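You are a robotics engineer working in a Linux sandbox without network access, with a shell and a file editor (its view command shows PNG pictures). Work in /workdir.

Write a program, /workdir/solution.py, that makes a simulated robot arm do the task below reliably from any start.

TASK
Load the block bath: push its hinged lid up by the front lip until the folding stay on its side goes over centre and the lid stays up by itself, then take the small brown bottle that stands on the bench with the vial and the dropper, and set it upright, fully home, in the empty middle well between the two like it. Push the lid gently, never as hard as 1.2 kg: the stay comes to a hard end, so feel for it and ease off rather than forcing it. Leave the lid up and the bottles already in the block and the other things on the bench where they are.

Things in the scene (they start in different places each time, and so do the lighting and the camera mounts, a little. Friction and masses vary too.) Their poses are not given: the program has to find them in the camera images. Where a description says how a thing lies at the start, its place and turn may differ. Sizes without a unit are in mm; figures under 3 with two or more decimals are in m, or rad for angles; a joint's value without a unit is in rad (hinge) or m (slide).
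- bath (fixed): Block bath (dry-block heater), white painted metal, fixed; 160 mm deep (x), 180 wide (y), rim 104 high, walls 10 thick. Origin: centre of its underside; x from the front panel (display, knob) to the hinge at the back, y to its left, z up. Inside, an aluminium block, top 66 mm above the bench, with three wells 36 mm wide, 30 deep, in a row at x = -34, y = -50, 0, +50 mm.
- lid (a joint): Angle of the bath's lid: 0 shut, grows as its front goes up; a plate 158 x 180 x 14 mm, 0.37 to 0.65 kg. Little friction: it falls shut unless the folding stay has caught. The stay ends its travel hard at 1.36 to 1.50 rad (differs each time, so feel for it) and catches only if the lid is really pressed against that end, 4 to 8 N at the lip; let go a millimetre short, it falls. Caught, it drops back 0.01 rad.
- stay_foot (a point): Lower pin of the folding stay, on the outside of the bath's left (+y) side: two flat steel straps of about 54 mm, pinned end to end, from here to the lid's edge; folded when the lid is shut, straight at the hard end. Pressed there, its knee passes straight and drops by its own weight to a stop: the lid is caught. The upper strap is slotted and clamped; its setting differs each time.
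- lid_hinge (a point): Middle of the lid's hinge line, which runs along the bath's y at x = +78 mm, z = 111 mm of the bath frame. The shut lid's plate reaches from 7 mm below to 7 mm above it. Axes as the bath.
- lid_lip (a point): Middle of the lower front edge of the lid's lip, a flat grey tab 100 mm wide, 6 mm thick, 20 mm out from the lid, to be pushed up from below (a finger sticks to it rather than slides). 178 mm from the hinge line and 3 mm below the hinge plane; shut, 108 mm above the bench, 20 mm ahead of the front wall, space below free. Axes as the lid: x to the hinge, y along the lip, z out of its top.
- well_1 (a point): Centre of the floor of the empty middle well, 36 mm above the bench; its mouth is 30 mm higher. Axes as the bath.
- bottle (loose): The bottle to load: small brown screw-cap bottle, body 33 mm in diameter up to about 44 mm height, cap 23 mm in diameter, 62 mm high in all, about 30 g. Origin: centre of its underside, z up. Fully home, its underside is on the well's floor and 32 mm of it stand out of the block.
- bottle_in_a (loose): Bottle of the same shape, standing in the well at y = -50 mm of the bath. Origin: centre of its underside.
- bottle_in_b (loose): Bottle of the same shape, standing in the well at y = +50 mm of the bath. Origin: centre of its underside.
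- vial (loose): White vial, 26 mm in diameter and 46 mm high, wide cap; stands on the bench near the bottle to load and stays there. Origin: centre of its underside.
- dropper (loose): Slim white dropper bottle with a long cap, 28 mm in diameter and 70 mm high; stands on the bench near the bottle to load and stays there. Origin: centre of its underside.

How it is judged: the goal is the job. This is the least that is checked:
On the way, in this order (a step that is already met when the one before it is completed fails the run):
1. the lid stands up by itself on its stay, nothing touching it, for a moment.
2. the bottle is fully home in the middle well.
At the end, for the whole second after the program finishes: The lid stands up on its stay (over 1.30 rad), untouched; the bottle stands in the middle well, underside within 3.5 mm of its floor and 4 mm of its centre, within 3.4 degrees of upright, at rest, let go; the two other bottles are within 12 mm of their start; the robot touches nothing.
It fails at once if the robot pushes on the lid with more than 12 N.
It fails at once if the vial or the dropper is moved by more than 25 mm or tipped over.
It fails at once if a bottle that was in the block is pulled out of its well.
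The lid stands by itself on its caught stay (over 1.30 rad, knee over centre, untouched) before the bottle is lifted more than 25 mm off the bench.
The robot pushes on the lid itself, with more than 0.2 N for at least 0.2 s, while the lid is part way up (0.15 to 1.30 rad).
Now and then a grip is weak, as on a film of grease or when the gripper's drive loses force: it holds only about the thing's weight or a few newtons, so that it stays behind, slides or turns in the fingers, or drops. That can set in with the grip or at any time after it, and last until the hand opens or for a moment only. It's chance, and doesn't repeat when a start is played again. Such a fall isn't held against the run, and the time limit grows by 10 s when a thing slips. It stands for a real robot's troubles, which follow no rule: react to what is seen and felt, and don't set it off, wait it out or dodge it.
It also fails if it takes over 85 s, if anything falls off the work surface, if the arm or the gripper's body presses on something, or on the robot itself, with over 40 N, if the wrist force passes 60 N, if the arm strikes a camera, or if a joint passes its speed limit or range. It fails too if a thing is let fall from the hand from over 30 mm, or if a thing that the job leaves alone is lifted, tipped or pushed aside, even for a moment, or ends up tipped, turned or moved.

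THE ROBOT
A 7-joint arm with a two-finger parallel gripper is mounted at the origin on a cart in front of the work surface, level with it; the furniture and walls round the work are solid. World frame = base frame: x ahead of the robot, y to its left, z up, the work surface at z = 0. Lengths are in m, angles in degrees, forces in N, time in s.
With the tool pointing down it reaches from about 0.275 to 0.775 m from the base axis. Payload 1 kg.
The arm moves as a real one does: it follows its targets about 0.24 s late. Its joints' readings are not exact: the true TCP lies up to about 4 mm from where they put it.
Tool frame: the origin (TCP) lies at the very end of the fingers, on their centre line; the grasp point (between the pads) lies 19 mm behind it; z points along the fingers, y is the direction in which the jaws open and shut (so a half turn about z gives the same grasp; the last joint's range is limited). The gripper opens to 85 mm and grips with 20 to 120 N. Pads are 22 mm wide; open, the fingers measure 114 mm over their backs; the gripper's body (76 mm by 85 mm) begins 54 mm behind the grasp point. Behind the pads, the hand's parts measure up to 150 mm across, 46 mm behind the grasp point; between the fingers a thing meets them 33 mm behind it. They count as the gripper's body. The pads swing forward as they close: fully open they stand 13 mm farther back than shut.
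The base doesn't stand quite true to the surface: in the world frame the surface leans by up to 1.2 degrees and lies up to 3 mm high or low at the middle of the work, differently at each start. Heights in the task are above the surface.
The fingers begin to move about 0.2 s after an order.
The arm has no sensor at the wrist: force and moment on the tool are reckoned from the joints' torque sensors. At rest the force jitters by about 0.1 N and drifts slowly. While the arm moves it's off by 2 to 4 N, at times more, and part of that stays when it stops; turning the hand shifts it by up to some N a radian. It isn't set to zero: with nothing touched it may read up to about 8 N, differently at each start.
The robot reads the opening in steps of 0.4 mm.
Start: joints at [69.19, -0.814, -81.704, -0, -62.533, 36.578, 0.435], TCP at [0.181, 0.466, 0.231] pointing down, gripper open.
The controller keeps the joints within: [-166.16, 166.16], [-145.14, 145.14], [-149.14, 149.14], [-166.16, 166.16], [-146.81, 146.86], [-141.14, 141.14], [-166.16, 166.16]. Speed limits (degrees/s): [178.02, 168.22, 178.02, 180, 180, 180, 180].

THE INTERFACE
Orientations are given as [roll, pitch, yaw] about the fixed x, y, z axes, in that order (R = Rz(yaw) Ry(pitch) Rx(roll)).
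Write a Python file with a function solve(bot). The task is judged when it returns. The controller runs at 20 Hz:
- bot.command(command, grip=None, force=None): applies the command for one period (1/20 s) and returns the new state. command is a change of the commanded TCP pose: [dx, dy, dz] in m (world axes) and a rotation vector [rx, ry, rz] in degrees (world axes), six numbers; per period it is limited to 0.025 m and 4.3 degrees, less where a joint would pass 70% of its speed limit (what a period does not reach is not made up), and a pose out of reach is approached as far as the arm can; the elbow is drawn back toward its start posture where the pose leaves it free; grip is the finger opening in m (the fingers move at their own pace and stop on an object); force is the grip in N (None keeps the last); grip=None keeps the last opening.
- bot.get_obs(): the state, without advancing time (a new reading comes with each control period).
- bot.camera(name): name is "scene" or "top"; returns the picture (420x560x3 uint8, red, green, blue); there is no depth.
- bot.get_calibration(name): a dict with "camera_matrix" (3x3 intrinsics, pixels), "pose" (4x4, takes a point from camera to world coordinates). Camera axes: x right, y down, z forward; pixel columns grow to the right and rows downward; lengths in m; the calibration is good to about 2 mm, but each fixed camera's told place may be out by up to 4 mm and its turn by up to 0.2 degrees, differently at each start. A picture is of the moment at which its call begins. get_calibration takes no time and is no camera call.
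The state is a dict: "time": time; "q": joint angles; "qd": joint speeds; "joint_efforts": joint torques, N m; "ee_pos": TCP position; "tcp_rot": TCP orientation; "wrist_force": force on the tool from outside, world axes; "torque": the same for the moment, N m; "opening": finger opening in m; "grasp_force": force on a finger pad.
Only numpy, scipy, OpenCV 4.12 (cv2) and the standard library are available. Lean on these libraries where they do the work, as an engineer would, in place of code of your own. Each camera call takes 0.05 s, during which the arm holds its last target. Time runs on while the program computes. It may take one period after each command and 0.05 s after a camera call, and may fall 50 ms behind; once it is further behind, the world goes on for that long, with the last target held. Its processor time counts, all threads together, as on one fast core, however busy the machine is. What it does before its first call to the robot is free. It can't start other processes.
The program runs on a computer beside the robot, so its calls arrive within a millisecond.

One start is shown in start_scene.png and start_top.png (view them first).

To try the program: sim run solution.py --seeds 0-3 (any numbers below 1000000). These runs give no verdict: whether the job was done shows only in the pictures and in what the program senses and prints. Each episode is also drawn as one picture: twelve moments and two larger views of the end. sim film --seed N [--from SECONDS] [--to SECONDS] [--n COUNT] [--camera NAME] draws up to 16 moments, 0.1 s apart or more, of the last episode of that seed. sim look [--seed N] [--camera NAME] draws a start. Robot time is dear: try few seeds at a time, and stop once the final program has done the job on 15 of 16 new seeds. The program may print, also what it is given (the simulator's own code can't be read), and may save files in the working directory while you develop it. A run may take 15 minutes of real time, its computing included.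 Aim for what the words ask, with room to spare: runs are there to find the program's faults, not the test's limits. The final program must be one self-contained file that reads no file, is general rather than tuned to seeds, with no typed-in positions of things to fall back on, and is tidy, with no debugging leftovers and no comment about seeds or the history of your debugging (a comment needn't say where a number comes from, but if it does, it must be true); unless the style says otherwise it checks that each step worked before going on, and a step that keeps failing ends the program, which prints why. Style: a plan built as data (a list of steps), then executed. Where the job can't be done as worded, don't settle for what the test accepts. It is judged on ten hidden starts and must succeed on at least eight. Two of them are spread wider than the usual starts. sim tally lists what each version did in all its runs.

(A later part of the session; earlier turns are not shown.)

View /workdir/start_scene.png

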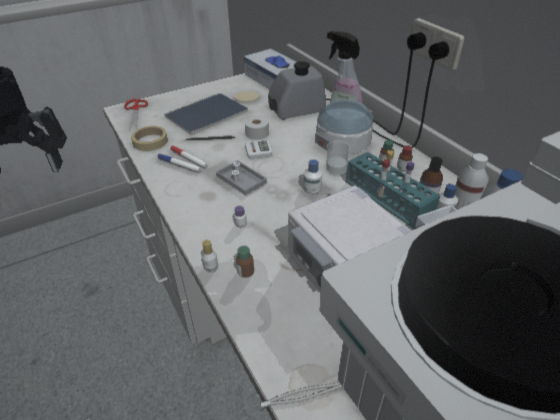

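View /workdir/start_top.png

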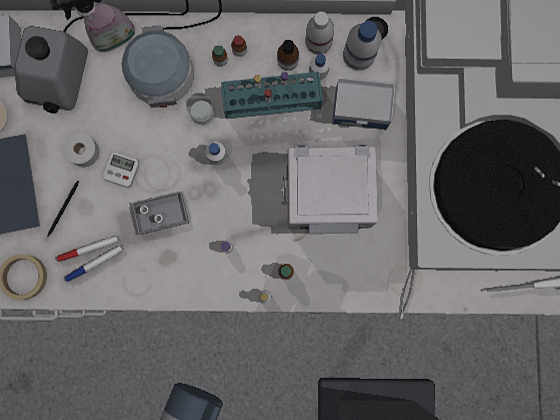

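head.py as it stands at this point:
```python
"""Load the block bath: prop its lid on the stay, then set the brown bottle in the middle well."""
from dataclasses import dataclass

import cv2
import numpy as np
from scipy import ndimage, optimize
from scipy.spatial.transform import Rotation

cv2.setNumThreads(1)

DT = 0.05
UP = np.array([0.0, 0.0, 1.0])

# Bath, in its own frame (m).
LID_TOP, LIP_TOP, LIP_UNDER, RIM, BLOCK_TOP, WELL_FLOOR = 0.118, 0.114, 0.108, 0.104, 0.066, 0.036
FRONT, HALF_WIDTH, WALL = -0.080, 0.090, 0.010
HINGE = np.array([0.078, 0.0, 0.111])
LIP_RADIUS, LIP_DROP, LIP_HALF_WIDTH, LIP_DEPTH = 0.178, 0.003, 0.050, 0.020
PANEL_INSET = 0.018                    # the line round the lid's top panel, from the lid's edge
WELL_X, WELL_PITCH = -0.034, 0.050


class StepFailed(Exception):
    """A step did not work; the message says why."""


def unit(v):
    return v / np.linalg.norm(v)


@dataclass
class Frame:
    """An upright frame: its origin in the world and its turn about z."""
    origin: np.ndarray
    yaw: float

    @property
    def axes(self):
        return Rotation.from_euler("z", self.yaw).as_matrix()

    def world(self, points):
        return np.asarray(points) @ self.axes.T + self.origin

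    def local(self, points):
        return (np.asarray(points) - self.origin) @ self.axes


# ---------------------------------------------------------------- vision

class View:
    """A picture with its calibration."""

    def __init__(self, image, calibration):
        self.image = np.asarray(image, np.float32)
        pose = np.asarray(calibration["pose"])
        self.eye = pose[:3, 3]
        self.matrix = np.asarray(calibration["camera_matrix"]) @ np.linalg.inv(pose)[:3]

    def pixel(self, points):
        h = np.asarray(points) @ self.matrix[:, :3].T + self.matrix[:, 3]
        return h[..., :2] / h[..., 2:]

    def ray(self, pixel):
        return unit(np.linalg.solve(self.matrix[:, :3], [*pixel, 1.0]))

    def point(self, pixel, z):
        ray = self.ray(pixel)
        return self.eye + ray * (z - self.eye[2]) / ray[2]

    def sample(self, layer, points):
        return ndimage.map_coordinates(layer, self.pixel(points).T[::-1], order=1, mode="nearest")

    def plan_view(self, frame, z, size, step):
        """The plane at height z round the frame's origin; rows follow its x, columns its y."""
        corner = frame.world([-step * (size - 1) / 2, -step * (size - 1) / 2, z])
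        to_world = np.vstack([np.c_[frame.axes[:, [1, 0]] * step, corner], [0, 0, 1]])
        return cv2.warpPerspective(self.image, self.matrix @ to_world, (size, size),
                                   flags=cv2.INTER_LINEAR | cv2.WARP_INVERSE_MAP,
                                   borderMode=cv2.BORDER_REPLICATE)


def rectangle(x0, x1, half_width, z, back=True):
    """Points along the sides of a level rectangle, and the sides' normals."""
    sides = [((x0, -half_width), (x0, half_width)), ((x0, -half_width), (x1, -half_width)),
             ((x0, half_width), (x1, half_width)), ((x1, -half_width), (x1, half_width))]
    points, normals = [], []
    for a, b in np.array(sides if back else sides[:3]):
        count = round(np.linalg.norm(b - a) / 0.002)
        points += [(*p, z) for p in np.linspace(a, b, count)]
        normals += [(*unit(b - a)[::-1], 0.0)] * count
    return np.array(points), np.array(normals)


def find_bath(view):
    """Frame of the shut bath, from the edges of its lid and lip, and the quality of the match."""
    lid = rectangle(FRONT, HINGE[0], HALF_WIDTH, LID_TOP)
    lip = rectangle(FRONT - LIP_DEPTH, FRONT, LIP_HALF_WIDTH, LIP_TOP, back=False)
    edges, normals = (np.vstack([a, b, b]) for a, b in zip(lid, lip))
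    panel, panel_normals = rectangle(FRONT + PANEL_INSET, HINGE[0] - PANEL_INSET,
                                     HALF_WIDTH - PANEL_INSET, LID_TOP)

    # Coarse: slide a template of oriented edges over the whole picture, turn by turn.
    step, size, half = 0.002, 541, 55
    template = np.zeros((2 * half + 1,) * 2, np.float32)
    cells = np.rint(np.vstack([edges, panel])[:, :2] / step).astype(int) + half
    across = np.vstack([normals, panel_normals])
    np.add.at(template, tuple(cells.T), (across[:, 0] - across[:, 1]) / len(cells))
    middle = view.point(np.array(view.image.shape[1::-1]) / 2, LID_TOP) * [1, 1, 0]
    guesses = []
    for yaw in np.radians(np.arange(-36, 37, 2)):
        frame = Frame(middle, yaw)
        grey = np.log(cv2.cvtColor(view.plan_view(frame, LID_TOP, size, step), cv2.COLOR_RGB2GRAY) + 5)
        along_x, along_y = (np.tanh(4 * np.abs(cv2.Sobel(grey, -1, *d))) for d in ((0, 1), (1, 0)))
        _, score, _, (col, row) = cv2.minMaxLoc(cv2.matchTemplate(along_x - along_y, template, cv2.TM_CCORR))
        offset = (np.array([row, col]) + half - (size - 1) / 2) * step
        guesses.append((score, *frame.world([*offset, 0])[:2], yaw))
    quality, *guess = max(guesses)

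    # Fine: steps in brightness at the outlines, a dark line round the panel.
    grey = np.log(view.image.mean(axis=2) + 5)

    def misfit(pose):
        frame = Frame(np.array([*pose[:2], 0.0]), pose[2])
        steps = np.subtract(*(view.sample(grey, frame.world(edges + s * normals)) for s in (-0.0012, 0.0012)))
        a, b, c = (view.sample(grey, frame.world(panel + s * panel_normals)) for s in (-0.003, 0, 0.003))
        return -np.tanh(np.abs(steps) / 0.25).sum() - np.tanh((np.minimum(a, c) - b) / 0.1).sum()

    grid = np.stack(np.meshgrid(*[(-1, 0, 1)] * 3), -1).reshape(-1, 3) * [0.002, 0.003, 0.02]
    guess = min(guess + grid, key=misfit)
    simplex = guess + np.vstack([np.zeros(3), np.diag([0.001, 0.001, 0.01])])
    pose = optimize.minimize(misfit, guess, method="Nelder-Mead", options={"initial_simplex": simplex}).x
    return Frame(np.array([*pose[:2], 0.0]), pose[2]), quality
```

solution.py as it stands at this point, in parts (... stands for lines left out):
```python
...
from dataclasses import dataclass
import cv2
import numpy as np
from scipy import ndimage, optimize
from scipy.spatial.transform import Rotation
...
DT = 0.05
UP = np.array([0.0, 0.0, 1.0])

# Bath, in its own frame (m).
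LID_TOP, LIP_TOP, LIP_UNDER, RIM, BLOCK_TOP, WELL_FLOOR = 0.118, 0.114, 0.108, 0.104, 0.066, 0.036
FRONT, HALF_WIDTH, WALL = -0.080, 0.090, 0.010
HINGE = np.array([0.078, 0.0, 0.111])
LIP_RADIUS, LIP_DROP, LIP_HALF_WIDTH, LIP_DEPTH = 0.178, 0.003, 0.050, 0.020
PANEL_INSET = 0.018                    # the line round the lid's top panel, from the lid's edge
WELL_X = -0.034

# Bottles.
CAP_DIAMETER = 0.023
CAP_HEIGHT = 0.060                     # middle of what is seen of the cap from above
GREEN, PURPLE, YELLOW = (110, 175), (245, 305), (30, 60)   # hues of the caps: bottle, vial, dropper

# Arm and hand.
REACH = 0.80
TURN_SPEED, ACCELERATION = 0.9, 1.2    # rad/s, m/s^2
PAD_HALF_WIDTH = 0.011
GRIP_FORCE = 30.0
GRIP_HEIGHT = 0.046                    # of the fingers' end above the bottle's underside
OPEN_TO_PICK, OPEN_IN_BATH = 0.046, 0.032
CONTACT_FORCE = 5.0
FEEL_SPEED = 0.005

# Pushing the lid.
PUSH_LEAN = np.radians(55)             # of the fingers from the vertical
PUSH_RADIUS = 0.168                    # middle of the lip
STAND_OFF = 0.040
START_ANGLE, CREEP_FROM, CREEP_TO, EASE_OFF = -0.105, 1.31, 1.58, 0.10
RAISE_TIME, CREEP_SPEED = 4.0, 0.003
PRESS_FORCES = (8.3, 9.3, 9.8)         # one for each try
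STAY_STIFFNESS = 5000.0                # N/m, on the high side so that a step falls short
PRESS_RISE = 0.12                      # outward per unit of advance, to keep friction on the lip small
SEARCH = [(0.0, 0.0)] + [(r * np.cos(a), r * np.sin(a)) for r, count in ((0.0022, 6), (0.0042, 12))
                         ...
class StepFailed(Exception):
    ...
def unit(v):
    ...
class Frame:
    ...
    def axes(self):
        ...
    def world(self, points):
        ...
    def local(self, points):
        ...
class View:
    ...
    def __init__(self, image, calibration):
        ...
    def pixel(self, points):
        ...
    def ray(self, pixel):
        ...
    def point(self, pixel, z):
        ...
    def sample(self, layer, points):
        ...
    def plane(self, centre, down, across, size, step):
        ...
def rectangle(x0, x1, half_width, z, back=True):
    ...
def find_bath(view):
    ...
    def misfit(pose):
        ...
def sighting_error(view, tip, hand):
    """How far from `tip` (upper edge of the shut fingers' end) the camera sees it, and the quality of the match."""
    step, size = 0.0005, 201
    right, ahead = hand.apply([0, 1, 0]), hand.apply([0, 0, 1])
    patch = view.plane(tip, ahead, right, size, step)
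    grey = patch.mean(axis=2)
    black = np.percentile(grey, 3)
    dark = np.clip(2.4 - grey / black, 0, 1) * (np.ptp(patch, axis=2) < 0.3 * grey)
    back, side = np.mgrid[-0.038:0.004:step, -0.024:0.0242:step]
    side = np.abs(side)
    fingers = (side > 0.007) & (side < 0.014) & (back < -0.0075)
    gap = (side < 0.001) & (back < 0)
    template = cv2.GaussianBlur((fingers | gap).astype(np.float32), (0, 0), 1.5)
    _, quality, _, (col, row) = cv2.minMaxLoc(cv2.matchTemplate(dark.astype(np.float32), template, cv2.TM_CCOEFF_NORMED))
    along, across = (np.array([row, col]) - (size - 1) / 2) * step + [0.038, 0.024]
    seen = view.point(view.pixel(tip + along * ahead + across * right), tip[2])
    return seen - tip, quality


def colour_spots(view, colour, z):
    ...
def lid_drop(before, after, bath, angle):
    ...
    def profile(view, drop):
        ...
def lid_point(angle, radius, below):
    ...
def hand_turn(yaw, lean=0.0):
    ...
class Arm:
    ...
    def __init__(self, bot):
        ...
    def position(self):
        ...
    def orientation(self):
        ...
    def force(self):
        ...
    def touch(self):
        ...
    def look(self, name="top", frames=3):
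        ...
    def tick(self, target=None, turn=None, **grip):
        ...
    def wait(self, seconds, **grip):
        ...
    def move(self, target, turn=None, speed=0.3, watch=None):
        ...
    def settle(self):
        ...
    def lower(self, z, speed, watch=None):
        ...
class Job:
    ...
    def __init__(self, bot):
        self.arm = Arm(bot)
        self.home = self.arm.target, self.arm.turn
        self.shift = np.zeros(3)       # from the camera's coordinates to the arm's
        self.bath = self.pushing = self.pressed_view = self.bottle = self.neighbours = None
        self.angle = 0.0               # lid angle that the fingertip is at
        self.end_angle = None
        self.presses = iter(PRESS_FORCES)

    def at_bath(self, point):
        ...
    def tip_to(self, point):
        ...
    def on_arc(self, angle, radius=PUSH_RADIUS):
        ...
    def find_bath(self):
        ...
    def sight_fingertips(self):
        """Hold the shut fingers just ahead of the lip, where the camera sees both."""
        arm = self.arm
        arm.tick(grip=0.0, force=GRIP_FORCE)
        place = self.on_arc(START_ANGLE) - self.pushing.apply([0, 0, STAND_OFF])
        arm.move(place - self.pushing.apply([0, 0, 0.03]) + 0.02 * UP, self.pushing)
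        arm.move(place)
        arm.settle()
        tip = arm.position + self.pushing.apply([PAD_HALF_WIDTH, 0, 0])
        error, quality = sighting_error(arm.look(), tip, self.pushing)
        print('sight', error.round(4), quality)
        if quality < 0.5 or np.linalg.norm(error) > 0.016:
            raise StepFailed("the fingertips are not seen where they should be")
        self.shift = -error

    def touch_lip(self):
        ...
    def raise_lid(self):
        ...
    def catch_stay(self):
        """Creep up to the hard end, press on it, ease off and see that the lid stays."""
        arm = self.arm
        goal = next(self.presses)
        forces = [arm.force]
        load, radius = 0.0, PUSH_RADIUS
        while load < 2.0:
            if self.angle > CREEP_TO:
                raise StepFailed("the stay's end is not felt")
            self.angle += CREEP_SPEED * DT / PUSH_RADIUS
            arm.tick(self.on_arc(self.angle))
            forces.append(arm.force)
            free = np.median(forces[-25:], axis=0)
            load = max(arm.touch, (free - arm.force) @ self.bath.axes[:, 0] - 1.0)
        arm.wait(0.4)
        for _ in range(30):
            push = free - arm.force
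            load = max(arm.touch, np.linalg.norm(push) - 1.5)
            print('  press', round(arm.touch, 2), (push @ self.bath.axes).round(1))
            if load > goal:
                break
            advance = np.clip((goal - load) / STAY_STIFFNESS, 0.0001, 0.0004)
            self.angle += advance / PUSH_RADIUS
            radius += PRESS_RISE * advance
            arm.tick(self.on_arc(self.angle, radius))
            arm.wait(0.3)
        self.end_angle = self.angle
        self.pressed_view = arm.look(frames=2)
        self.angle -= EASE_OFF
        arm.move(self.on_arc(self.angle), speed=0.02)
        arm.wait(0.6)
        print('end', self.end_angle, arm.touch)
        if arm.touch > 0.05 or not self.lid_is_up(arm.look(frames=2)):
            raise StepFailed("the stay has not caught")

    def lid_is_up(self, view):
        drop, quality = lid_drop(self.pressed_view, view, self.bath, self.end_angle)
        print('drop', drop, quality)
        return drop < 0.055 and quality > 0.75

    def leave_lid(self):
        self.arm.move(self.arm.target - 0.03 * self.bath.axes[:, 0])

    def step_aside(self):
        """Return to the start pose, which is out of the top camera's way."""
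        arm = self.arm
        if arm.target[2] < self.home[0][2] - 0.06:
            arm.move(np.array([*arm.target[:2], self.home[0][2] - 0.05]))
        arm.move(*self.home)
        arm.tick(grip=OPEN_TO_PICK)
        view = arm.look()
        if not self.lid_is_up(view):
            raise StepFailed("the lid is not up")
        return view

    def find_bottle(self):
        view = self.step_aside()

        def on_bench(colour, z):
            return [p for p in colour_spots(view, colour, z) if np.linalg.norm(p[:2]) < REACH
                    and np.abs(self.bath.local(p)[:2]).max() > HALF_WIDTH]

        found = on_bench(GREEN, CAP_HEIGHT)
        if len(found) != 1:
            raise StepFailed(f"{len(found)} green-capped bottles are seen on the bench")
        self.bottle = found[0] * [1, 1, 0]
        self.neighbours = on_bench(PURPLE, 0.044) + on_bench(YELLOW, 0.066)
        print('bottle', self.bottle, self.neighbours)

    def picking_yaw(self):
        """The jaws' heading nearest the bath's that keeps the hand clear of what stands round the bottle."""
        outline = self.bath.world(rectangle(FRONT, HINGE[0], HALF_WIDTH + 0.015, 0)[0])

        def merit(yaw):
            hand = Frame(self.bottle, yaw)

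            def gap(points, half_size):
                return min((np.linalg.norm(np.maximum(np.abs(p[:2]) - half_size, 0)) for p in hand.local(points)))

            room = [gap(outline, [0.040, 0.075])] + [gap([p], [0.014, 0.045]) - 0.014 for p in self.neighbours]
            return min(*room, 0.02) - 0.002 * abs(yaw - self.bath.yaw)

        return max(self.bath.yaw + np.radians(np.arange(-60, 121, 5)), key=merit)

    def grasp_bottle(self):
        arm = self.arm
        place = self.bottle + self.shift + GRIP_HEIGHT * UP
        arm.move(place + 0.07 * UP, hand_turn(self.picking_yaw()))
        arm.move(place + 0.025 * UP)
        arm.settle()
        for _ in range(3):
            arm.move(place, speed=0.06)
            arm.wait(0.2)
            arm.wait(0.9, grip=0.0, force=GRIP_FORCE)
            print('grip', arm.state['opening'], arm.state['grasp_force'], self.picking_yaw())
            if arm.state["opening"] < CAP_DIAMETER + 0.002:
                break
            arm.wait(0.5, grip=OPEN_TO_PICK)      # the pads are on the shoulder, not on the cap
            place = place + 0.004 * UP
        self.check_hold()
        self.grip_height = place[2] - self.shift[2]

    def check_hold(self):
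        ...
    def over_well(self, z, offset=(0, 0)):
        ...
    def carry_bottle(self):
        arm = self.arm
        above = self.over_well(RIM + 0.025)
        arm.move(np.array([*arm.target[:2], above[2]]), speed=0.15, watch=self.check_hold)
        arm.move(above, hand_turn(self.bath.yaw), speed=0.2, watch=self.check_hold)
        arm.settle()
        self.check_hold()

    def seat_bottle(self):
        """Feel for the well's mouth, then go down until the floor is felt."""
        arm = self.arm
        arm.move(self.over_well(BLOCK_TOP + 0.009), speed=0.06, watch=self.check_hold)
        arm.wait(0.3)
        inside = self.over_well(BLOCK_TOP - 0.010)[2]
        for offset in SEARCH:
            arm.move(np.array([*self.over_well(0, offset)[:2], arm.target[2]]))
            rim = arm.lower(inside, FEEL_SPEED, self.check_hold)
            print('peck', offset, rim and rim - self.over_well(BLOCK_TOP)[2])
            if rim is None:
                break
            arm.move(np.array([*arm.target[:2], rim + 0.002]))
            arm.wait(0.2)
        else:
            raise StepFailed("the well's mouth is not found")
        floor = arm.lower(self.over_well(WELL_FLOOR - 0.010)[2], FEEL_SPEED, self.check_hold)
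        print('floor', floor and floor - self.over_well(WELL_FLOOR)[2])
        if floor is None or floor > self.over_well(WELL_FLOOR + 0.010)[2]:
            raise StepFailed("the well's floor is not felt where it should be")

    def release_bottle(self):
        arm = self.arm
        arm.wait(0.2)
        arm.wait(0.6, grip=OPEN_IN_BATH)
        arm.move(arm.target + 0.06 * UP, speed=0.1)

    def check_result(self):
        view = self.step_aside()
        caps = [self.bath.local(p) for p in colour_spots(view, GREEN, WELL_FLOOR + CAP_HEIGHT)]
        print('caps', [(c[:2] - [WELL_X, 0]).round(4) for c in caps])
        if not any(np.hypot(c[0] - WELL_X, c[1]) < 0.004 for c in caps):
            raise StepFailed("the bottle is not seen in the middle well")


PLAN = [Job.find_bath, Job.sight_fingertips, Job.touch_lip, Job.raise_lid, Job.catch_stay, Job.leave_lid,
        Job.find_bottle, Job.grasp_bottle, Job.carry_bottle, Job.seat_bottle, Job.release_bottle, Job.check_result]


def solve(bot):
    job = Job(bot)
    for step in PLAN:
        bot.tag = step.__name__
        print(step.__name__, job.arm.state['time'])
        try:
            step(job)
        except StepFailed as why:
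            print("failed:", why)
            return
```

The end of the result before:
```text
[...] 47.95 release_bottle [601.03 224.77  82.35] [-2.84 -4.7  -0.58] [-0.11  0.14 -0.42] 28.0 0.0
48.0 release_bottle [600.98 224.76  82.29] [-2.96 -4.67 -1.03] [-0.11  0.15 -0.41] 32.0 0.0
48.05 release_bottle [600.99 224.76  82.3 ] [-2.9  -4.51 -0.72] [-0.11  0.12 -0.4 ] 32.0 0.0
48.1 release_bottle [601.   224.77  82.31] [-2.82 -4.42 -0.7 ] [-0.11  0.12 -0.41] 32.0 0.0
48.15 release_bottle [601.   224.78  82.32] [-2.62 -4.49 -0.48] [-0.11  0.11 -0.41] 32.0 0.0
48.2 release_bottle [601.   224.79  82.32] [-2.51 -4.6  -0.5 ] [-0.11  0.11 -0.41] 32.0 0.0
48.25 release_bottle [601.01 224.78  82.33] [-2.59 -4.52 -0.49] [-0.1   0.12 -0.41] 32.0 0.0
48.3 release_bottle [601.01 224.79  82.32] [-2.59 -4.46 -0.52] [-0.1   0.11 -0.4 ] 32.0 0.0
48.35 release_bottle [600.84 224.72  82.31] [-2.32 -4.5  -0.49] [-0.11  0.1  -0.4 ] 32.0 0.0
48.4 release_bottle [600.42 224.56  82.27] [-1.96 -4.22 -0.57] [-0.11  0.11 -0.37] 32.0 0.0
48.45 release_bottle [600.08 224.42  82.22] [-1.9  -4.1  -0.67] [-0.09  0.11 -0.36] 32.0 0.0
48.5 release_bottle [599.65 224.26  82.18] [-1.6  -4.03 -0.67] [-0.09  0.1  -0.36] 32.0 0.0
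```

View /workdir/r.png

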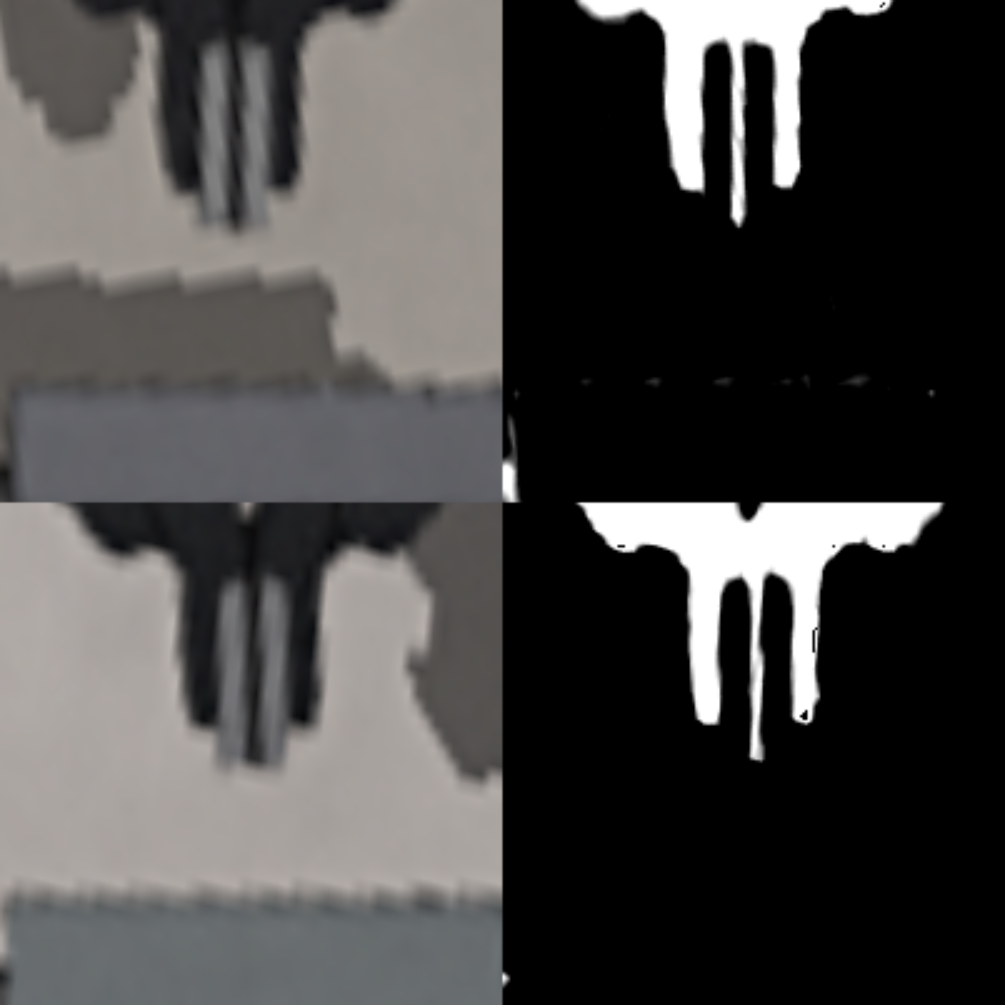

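```bash
cd /workdir; python3 - <<'E'
s=open('solution.py').read()
def rep(a,b):
    global s
    assert a in s,a
    s=s.replace(a,b)
rep('''    _, quality, _, (col, row) = cv2.minMaxLoc(cv2.matchTemplate(dark.astype(np.float32), template, cv2.TM_CCOEFF_NORMED))
''','''    misfit, _, (col, row), _ = cv2.minMaxLoc(cv2.matchTemplate(dark.astype(np.float32), template, cv2.TM_SQDIFF))
''')
rep("return seen - tip, quality","return seen - tip, 1 - misfit / np.sum(template ** 2)")
rep("quality < 0.5 or np","quality < 0.3 or np")
rep("GRIP_FORCE = 30.0","GRIP_FORCE = 25.0")
a=s.index('    def step_aside');
s=s[:a]+'''    def find_bottle(self):
        """Step back to the start pose, out of the top camera's way, and see where the bottle is."""
        arm = self.arm
        clear = self.home[0][2] - 0.05
        if arm.target[2] < clear:
            arm.move(np.array([*arm.target[:2], clear]), speed=0.15)
        arm.move(*self.home)
        arm.tick(grip=OPEN_TO_PICK)
        view = arm.look()
        if not self.lid_is_up(view):
            raise StepFailed("the lid is not up")

        def within_reach(colour, z):
            return [p for p in colour_spots(view, colour, z) if np.linalg.norm(p[:2]) < REACH]

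        def from_well(cap, y):
            return np.linalg.norm(self.bath.local(view.point(view.pixel(cap), WELL_FLOOR + CAP_HEIGHT))[:2] - [WELL_X, y])

        caps = [p for p in within_reach(GREEN, CAP_HEIGHT) if min(from_well(p, y) for y in (-WELL_PITCH, WELL_PITCH)) > 0.008]
        if len(caps) != 1:
            raise StepFailed(f"the bottle is not to be told: {len(caps)} green caps are seen")
        self.loaded = from_well(caps[0], 0) < 0.004
        ground = BLOCK_TOP if np.all(np.abs(self.bath.local(caps[0])[:2]) < [-FRONT, HALF_WIDTH]) else 0.0
        self.bottle = view.point(view.pixel(caps[0]), ground + CAP_HEIGHT) - CAP_HEIGHT * UP
        self.neighbours = within_reach(PURPLE, 0.044) + within_reach(YELLOW, 0.066)
        print('bottle', self.bottle.round(4), len(self.neighbours), round(from_well(caps[0], 0),4))

'''+s[s.index('    def picking_yaw'):s.index('    def seat_bottle')]+'''    def seat_bottle(self):
        """Go down until the well's floor is felt; on meeting its rim, try a little to one side."""
        arm = self.arm
        floor = self.over_well(WELL_FLOOR)[2]
        mouth = self.over_well(BLOCK_TOP)[2]
        arm.move(self.over_well(BLOCK_TOP + 0.018), speed=0.08, watch=self.check_hold)
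        arm.wait(0.2)
        stop = arm.lower(mouth + 0.008, 2 * FEEL_SPEED, self.check_hold)
        for offset in SEARCH:
            if stop is not None:
                arm.move(np.array([*arm.target[:2], max(stop, mouth - 0.002) + 0.002]))
                arm.wait(0.2)
                arm.move(np.array([*self.over_well(0, offset)[:2], arm.target[2]]))
                arm.wait(0.2)
            stop = arm.lower(floor - 0.009, FEEL_SPEED, self.check_hold)
            print('peck', offset, stop and stop - floor)
            if stop is None or stop < (floor + mouth) / 2:
                return
        raise StepFailed("the well's mouth is not found")

    def release_bottle(self):
        arm = self.arm
        arm.wait(0.2)
        arm.wait(0.5, grip=OPEN_IN_BATH)
        arm.move(arm.target + 0.03 * UP, speed=0.08)

    def check_result(self):
        self.find_bottle()
        if not self.loaded:
            raise StepFailed("the bottle is not seen in the middle well")

    def empty_hand(self):
        """After a mishap: if the bottle is still held, put it back where it was picked up."""
        arm = self.arm
        arm.wait(0.4)
        if arm.state["opening"] > 0.010 and arm.state["grasp_force"] > 0.5:
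            place = self.bottle + self.shift + self.grip_height * UP
            if np.linalg.norm((arm.target - place)[:2]) > 0.005:
                high = self.over_well(RIM + 0.025)[2]
                arm.move(np.array([*arm.target[:2], high]), speed=0.1)
                arm.move(np.array([*place[:2], high]), hand_turn(self.picking_yaw()), speed=0.2)
            if arm.target[2] > place[2] + 0.015:
                arm.move(place + 0.015 * UP, speed=0.1)
                arm.wait(0.2)
            arm.lower(place[2] - 0.002, FEEL_SPEED)
            self.release_bottle()


@dataclass
class Step:
    """A method of Job. After a failure the plan goes on at `back_to` (else repeats the step), up to `tries` in all."""
    action: str
    tries: int = 1
    back_to: str = None
    unless_loaded: bool = False


PLAN = [
    Step("find_bath", tries=3),
    Step("sight_fingertips", tries=2),
    Step("touch_lip", tries=2, back_to="back_out"),
    Step("raise_lid"),
    Step("catch_stay", tries=len(PRESS_FORCES)),
    Step("leave_lid"),
    Step("empty_hand"),
    Step("find_bottle", tries=3),
    Step("grasp_bottle", tries=3, back_to="empty_hand", unless_loaded=True),
    Step("carry_bottle", tries=3, back_to="empty_hand", unless_loaded=True),
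    Step("seat_bottle", tries=3, back_to="empty_hand", unless_loaded=True),
    Step("release_bottle", unless_loaded=True),
    Step("check_result", tries=2, back_to="grasp_bottle", unless_loaded=True),
]


def solve(bot):
    job = Job(bot)
    names = [step.action for step in PLAN]
    failures = dict.fromkeys(names, 0)
    index = 0
    while index < len(PLAN):
        step = PLAN[index]
        bot.tag = step.action
        print(step.action, job.arm.state['time'])
        try:
            if not (step.unless_loaded and job.loaded):
                getattr(job, step.action)()
            index += 1
        except StepFailed as why:
            failures[step.action] += 1
            print(f"{step.action} failed: {why}")
            if failures[step.action] >= step.tries:
                print("Giving up.")
                return
            index = names.index(step.back_to or step.action)
    print("Done: the lid is up and the bottle is in the middle well.")
'''
rep('Step("touch_lip", tries=2, back_to="back_out")','Step("touch_lip")')
rep("WELL_X = -0.034","WELL_X, WELL_PITCH = -0.034, 0.050")
rep("        self.end_angle = None\n","        self.end_angle = None\n        self.grip_height = GRIP_HEIGHT\n        self.loaded = False\n")
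rep("self.grip_height = place[2] - self.shift[2]","self.grip_height = place[2] - self.shift[2] - self.bottle[2]")
rep("            print('  press', round(arm.touch, 2), (push @ self.bath.axes).round(1))\n","")
rep("        self.end_angle = self.angle\n","        print('  press', _, round(arm.touch, 2), (push @ self.bath.axes).round(1))\n        self.end_angle = self.angle\n")
open('solution.py','w').write(s)
E
cat solution.py wrap.py > dev.py; sim run dev.py --seeds 2-7 | grep -v -E '^    [a-z_]+ [0-9.]+$'
```

```text
seed 2: ran (58.57 s, 0.52 s of it while the program computed)
  peaks (forces smoothed over 0.04 s; joint_speed as a share of its limit): {'wrist_N': 16.95, 'joint_speed': 0.32}
  printed:
    sight [ 0.0018 -0.0008 -0.    ] 0.76828396
    shift [-0.0018  0.0008 -0.0018]
      press 6 8.32 [ 8.2  1.2 -1.7]
    end 1.4959157672710928 0.0
    drop 0.02 0.9866626800586192
    drop 0.02 0.9866893467431572
    bottle [0.482  0.4903 0.    ] 2 0.3118
    grip 0.02513 3.4023754447116517 -0.2181778696668391
    grip 0.022258 25.12798346753698 -0.2181778696668391
    peck (0.0, 0.0) -0.005093301196519032
    drop 0.02 0.9866548695547374
    bottle [0.5808 0.1939 0.066 ] 2 0.0009
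    Done: the lid is up and the bottle is in the middle well.
seed 3: ran (51.23 s, 0.48 s of it while the program computed)
  peaks (forces smoothed over 0.04 s; joint_speed as a share of its limit): {'wrist_N': 10.45, 'joint_speed': 0.29}
  printed:
    sight [-0.0004 -0.005   0.    ] 0.72104263
    shift [ 0.0004  0.005  -0.0026]
      press 5 8.34 [ 7.4 -1.3 -2.8]
    end 1.434593698272906 0.0
    drop 0.02 0.9681203078683341
    drop 0.02 0.9679442352872488
    bottle [0.483  0.4223 0.    ] 2 0.2571
    grip 0.022258 25.124258995056152 -0.5319720056487887
    peck (0.0, 0.0) 0.0011640654307707443
    drop 0.02 0.9680319193150877
    bottle [0.5656 0.1807 0.066 ] 2 0.0008
    Done: the lid is up and the bottle is in the middle well.
seed 4: ran (53.22 s, 0.52 s of it while the program computed)
  peaks (forces smoothed over 0.04 s; joint_speed as a share of its limit): {'wrist_N': 9.33, 'joint_speed': 0.32}
  printed:
    sight [-0.0056 -0.0001  0.    ] 0.7829251
    shift [0.0056 0.0001 0.0038]
      press 7 8.47 [ 9.3 -0.3 -1.8]
    end 1.4534146307856892 0.0
    drop 0.02 0.9861645351130471
    drop 0.02 0.9861731732721223
    bottle [0.4786 0.4094 0.    ] 2 0.2461
    grip 0.022258 25.843555068786372 0.12832033369196744
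    peck (0.0, 0.0) 1.5644924968361007e-05
    drop 0.02 0.9860597627678896
    bottle [0.6155 0.2106 0.066 ] 2 0.0018
    Done: the lid is up and the bottle is in the middle well.
seed 5: ran (55.82 s, 0.52 s of it while the program computed)
  peaks (forces smoothed over 0.04 s; joint_speed as a share of its limit): {'wrist_N': 9.62, 'joint_speed': 0.32}
  printed:
    sight [-0.0021 -0.0013 -0.    ] 0.7943647
    shift [ 0.0021  0.0013 -0.0017]
      press 7 8.46 [ 7.7  0.2 -1.9]
    end 1.495001446118688 0.0
    drop 0.02 0.9816495147085442
    drop 0.02 0.9817684782923591
    bottle [0.5001 0.4434 0.    ] 2 0.2479
    grip 0.022616999999999998 22.352386967413622 -0.1402747428280211
    peck (0.0, 0.0) -0.002603419234119067
    drop 0.02 0.9817562115048245
    bottle [0.6071 0.2221 0.066 ] 2 0.0018
    Done: the lid is up and the bottle is in the middle well.
seed 6: ran (54.83 s, 0.47 s of it while the program computed)
  peaks (forces smoothed over 0.04 s; joint_speed as a share of its limit): {'wrist_N': 8.99, 'joint_speed': 0.31}
  printed:
    sight [ 0.0016 -0.0036  0.    ] 0.7198453
    shift [-0.0016  0.0036  0.0038]
      press 6 8.31 [ 7.9 -0.4 -2.2]
    end 1.469856494359158 0.0
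    drop 0.02 0.9846630231914592
    drop 0.02 0.9848751087105371
    bottle [0.43  0.475 0.   ] 2 0.3304
    grip 0.022258 25.809506232826607 -0.09560007514684099
    peck (0.0, 0.0) -0.0025243031402527594
    drop 0.02 0.9848709228102146
    bottle [0.5976 0.1897 0.066 ] 2 0.0016
    Done: the lid is up and the bottle is in the middle well.
seed 7: ran (50.93 s, 0.47 s of it while the program computed)
  peaks (forces smoothed over 0.04 s; joint_speed as a share of its limit): {'wrist_N': 9.21, 'joint_speed': 0.33}
  printed:
    sight [ 0.0006 -0.0011 -0.    ] 0.81130904
    shift [-0.0006  0.0011  0.0003]
      press 6 8.49 [ 9.   0.6 -1.6]
    end 1.4382575282660857 0.0
    drop 0.02 0.9811177657715674
    drop 0.02 0.9812105843940302
    bottle [0.4335 0.2851 0.    ] 2 0.1806
    grip 0.022258 24.897922575473785 -0.1605036701922118
    peck (0.0, 0.0) 0.001702338527132946
    drop 0.02 0.9813167823703124
    bottle [0.6006 0.2292 0.066 ] 2 0.0003
    Done: the lid is up and the bottle is in the middle well.
seed 2 drawn, picture: /workdir/pics/film_21_2.png
seed 3 drawn, picture: /workdir/pics/film_21_3.png
seed 4 drawn, picture: /workdir/pics/film_21_4.png
seed 5 drawn, picture: /workdir/pics/film_21_5.png
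seed 6 drawn, picture: /workdir/pics/film_21_6.png
seed 7 drawn, picture: /workdir/pics/film_21_7.png
6 run
```

```bash
cd /workdir; cat > an.py <<'E'
import pickle,glob,os,sys,numpy as np
np.set_printoptions(precision=1,suppress=True)
for f in sorted(glob.glob('d/r*.pkl'),key=os.path.getmtime)[-int(sys.argv[1]):]:
    log,ims,cal=pickle.load(open(f,'rb'));s=f
    for t in('touch_lip','raise_lid','catch_stay','grasp_bottle','seat_bottle'):
        L=[l for l in log if l['tag']==t]
        if not L: continue
        F=np.array([l['wrist_force'] for l in L]);g=np.array([l['grasp_force'] for l in L])
        if t in('touch_lip','raise_lid'): s+=f' | {t} {2*g.max():.1f}'+(f' end {2*g[-1]:.2f}' if t=='raise_lid' else '')
        elif t=='catch_stay':
            i=np.argmax(2*g>2);j=g.argmax();s+=f' | stay {2*g.max():.1f} first {2*g[i+8]:.1f} tot {np.linalg.norm(F[j]-np.median(F[max(0,i-25):i],0)):.1f} t {len(L)/20}'
        elif t=='grasp_bottle': s+=f' | grasp dF {F[-1]-F[-22]}'
        else: s+=f' | seat ptp {np.ptp(F[35:-10],axis=0)} g {g.min():.0f}-{g.max():.0f}'
    print(s,'qmax',np.abs([l['q'] for l in log]).max(0).round())
E
python3 an.py 6; sim tally
```

View /workdir/pics/film_21_2.png

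```text
d/r5743.pkl | touch_lip 2.2 | raise_lid 3.9 end 0.73 | stay 8.4 first 4.2 tot 8.1 t 10.6 | grasp dF [-0.4 -1.3  4.3] | seat ptp [4.2 2.4 4.1] g 25-26 qmax [ 69.  49. 149.  72.  70.  43. 105.]
d/r68427.pkl | touch_lip 1.8 | raise_lid 2.5 end 0.65 | stay 8.5 first 3.9 tot 9.6 t 12.25 | grasp dF [-2.5  0.4  7.6] | seat ptp [3.3 2.6 3.4] g 25-26 qmax [ 69.  31. 129.  70.  63.  46. 111.]
d/r47740.pkl | touch_lip 1.1 | raise_lid 2.7 end 0.56 | stay 8.5 first 3.9 tot 7.9 t 14.55 | grasp dF [-1.7  2.  10. ] | seat ptp [2.5 2.7 3.6] g 22-23 qmax [ 69.  35. 133.  72.  63.  46. 110.]
d/r81864.pkl | touch_lip 1.8 | raise_lid 3.2 end 0.64 | stay 8.4 first 4.0 tot 8.6 t 14.3 | grasp dF [-2.5 -0.3 -1.1] | seat ptp [6.1 3.9 2.7] g 25-26 qmax [ 70.  37. 134.  68.  65.  49. 112.]
d/r74470.pkl | touch_lip 1.8 | raise_lid 4.1 end 0.78 | stay 8.5 first 4.0 tot 9.2 t 11.1 | grasp dF [-0.9  0.6  6.3] | seat ptp [2.9 3.4 2.8] g 24-25 qmax [ 69.  28. 131.  70.  63.  44. 111.]
d/r32136.pkl | touch_lip 1.6 | raise_lid 1.8 end 0.53 | stay 8.3 first 4.1 tot 8.2 t 12.85 | grasp dF [-0.  -1.8  4.8] | seat ptp [4.4 2.4 2.1] g 25-26 qmax [ 69.  36. 142.  72.  65.  44. 107.]
version 1, grab.py: 12 runs, on seeds 0-11; peak wrist force 0 N, highest fall 0 mm, largest shift of a thing to be left alone 0 mm
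version 2, ex1.py: 1 runs, on seeds 0; peak wrist force 42 N, highest fall 0 mm, largest shift of a thing to be left alone 0 mm
version 3, dev.py: 2 runs, on seeds 1-2; peak wrist force 9 N, highest fall 0 mm, largest shift of a thing to be left alone 0 mm
version 4, dev.py: 6 runs, on seeds 2-7; peak wrist force 17 N, highest fall 0 mm, largest shift of a thing to be left alone 0 mm
The program as it stands hasn't run.
```

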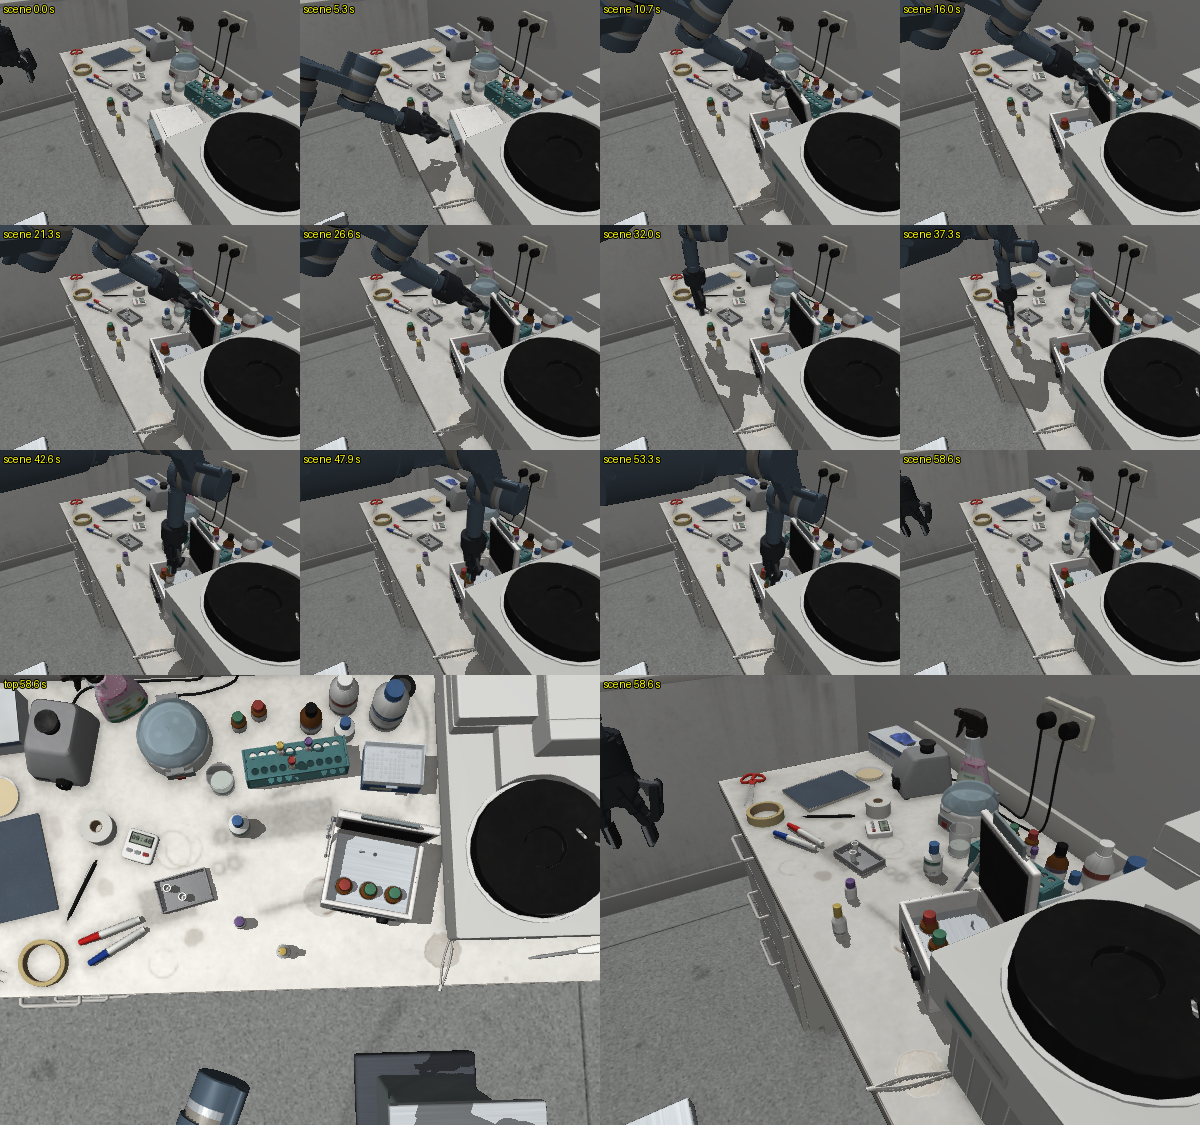

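```bash
cd /workdir; cat > kin.py <<'E'
import pickle,glob,numpy as np
from scipy.optimize import least_squares
from scipy.spatial.transform import Rotation as Ro
def fk(p,Q):
    W=p[:21].reshape(7,3);W=W/np.linalg.norm(W,axis=1)[:,None];C=p[21:42].reshape(7,3)
    R=Ro.identity(len(Q));t=np.zeros((len(Q),3));ax=[];pt=[]
    for i in range(7):
        ax.append(R.apply(W[i]));pt.append(R.apply(C[i])+t)
        r=Ro.from_rotvec(Q[:,i:i+1]*W[i]);t=t+R.apply(C[i]-r.apply(C[i]));R=R*r
    return R.apply(p[42:45])+t,R*Ro.from_rotvec(p[45:48]),ax,pt
if __name__=='__main__':
    L=[l for f in glob.glob('d/r*.pkl') for l in pickle.load(open(f,'rb'))[0][::12]]
    Q=np.radians([l['q'] for l in L]);P=np.array([l['ee_pos'] for l in L]);R=Ro.from_euler('xyz',[l['tcp_rot'] for l in L],degrees=True)
    def res(p):
        a,b,_,_=fk(p,Q);return np.r_[(a-P).ravel(),.3*(b*R.inv()).as_rotvec().ravel(),1e-4*p[21:42]]
    best=None;rng=np.random.default_rng(0)
    for k in range(12):
        p=np.r_[0,0,1,rng.normal(size=18),rng.normal(size=24)*.3,rng.normal(size=3)]
        r=least_squares(res,p,max_nfev=60)
        if best is None or r.cost<best.cost:best=r
        print(r.cost)
        if r.cost<1e-4:break
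    p=best.x;np.save('kin.npy',p);np.set_printoptions(precision=3,suppress=True);W=p[:21].reshape(7,3);print(W/np.linalg.norm(W,axis=1)[:,None],p[21:].reshape(-1,3))
    log=pickle.load(open('d/r5743.pkl','rb'))[0]
    for l in log[30:150:5]:print(l['tag'],l['q'].round(),l['ee_pos'])
E
python3 kin.py
```

```text
32.079172573802744
32.13027282806807
1.377013484180802e-08
[[ 0. -0.  1.]
 [ 0.  1. -0.]
 [-0. -1.  0.]
 [ 0.  0.  1.]
 [-0. -1.  0.]
 [-0.  1. -0.]
 [ 0.  0.  1.]] [[-0.    -0.    -0.   ]
 [ 0.    -0.     0.289]
 [ 0.     0.     0.581]
 [ 0.     0.008 -0.   ]
 [ 0.     0.     1.012]
 [-0.     0.     1.144]
 [-0.    -0.004  0.   ]
 [-0.    -0.004  1.456]
 [ 0.     0.     3.142]]
sight_fingertips [  67.  -33. -118.  -20.  -67.   11.   30.] [0.307 0.332 0.19 ]
sight_fingertips [  67.  -41. -128.  -29.  -67.    5.   42.] [0.347 0.288 0.177]
sight_fingertips [  67.  -46. -137.  -38.  -68.    1.   56.] [0.383 0.248 0.164]
sight_fingertips [  67.  -49. -144.  -46.  -67.   -1.   69.] [0.413 0.216 0.153]
sight_fingertips [  66.  -47. -147.  -53.  -68.   -5.   81.] [0.435 0.196 0.149]
sight_fingertips [  66.  -44. -148.  -57.  -70.   -8.   88.] [0.446 0.183 0.145]
sight_fingertips [  65.  -40. -148.  -60.  -69.  -10.   92.] [0.457 0.179 0.135]
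sight_fingertips [  62.  -34. -149.  -63.  -66.  -11.   97.] [0.47  0.177 0.114]
sight_fingertips [  61.  -33. -149.  -64.  -65.  -12.   98.] [0.474 0.178 0.107]
touch_lip [  61.  -32. -149.  -65.  -65.  -12.   99.] [0.475 0.179 0.105]
touch_lip [  60.  -31. -149.  -66.  -63.  -12.   99.] [0.478 0.178 0.1  ]
touch_lip [  59.  -28. -148.  -67.  -61.  -11.  101.] [0.488 0.181 0.095]
touch_lip [  57.  -25. -147.  -70.  -58.  -11.  103.] [0.498 0.182 0.088]
touch_lip [  55.  -23. -146.  -71.  -56.  -11.  104.] [0.505 0.183 0.084]
touch_lip [  55.  -23. -146.  -72.  -56.  -10.  105.] [0.507 0.183 0.083]
touch_lip [  55.  -23. -146.  -72.  -56.  -10.  104.] [0.508 0.184 0.084]
touch_lip [  55.  -23. -146.  -71.  -56.  -11.  103.] [0.508 0.182 0.086]
raise_lid [  55.  -24. -146.  -70.  -57.  -11.  103.] [0.508 0.183 0.089]
raise_lid [  55.  -24. -145.  -70.  -58.  -11.  102.] [0.507 0.182 0.094]
raise_lid [  55.  -25. -145.  -69.  -58.  -11.  101.] [0.507 0.183 0.097]
raise_lid [  55.  -25. -145.  -68.  -59.  -12.  100.] [0.506 0.183 0.1  ]
raise_lid [  55.  -26. -144.  -67.  -59.  -12.   98.] [0.507 0.183 0.107]
raise_lid [  55.  -27. -143.  -66.  -61.  -13.   96.] [0.507 0.184 0.118]
raise_lid [  55.  -28. -142.  -64.  -62.  -13.   93.] [0.509 0.185 0.132]
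```

```bash
cd /workdir; cat > emu.py <<'E'
from kin import *
import solution as S
p=np.load('kin.npy');q0=np.radians([69.19,-0.814,-81.704,0,-62.533,36.578,0.435])
def step(Q,P,R,k):
    for it in range(2):
        a,b,ax,pt=fk(p,Q);J=np.stack([np.c_[np.cross(w,a-c),w] for w,c in zip(ax,pt)],-1)
        e=np.c_[P-a,(R*b.inv()).as_rotvec()];Ji=np.linalg.pinv(J);d=(Ji@e[...,None])[...,0]
        if it==0: d+=((np.eye(7)-Ji@J)@((q0-Q)*k)[...,None])[...,0]
        Q=Q+d
    return Q
log=pickle.load(open('d/r32136.pkl','rb'))[0]
best=[]
for k in (0,.005,.01,.02,.05,.1):
    Q=q0[None];P,R,_,_=fk(p,Q)
    for l in log[:75]:
        P=P+l['c'][:3];R=Ro.from_rotvec(l['c'][3:],degrees=True)*R;Q=step(Q,P,R,k)
    print(k,np.degrees(Q).round(),l['q'].round());best.append((np.abs(np.degrees(Q)-l['q']).sum(),k))
k=min(best)[1]
B=np.array([(x,y,a) for x in(.56,.6,.7) for y in(.15,.26) for a in(-22,0,22)])
for lean,back,yawf in((55,.03,1),(45,0,1),(40,0,1),(45,0,0),(40,0,0)):
    Q=np.tile(q0,(len(B),1));P0,R0,_,_=fk(p,Q);mx=0*Q
    Rt=Ro.concatenate([S.hand_turn(np.radians(b[2])*yawf,np.radians(lean)) for b in B])
    def arc(t):return np.array([S.Frame(np.array([b[0],b[1],0]),np.radians(b[2])).world(S.lid_point(t,.168,.003)) for b in B])-Rt.apply([.011,0,0])
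    pl=arc(-.115)-Rt.apply([0,0,.04])
    for P1,n in[(pl-Rt.apply([0,0,back])+[0,0,.03],45),(pl,20),(arc(-.115),40)]+[(arc(t),8) for t in np.arange(0,1.55,.15)]:
        rv=(Rt*R0.inv()).as_rotvec()
        for u in np.linspace(0,1,n): Q=step(Q,P0+u*(P1-P0),Ro.from_rotvec(rv*u)*R0,k);mx=np.maximum(mx,abs(Q))
        P0,R0=P1,Rt
    print(lean,back,yawf,np.degrees(mx[:,2]).round(),np.degrees(mx.max(0)).round())
E
python3 emu.py
```

```text
0 [[  56.  -23. -142.  -66.  -48.    3.  101.]] [  57.  -23. -142.  -66.  -50.    2.  102.]
0.005 [[  56.  -24. -142.  -66.  -47.    5.  101.]] [  57.  -23. -142.  -66.  -50.    2.  102.]
0.01 [[  55.  -25. -143.  -66.  -46.    6.  100.]] [  57.  -23. -142.  -66.  -50.    2.  102.]
0.02 [[  55.  -25. -143.  -66.  -44.    7.  100.]] [  57.  -23. -142.  -66.  -50.    2.  102.]
0.05 [[  54.  -26. -144.  -66.  -42.    9.   99.]] [  57.  -23. -142.  -66.  -50.    2.  102.]
0.1 [[  54.  -27. -144.  -66.  -41.   10.   99.]] [  57.  -23. -142.  -66.  -50.    2.  102.]
55 0.03 1 [132. 162. 168. 114. 145. 161. 129. 157. 162. 112. 141. 153. 120. 143.
 143. 107. 130. 137.] [ 80.  93. 168.  81.  85.  37. 119.]
45 0 1 [128. 148. 150. 111. 135. 144. 123. 143. 144. 108. 131. 138. 112. 128.
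 128. 101. 119. 123.] [ 71.  61. 150.  52.  71.  37. 107.]
40 0 1 [125. 141. 142. 109. 130. 137. 120. 136. 137. 105. 126. 132. 108. 121.
 121.  98. 113. 117.] [ 69.  53. 142.  44.  70.  37. 100.]
45 0 0 [144. 148. 150. 130. 135. 139. 139. 143. 144. 126. 131. 134. 125. 128.
 129. 114. 119. 121.] [ 69.  56. 150.  52.  71.  37.  90.]
40 0 0 [138. 141. 142. 125. 130. 133. 133. 136. 137. 121. 126. 128. 118. 121.
 122. 108. 113. 115.] [ 69.  50. 142.  43.  70.  37.  80.]
```

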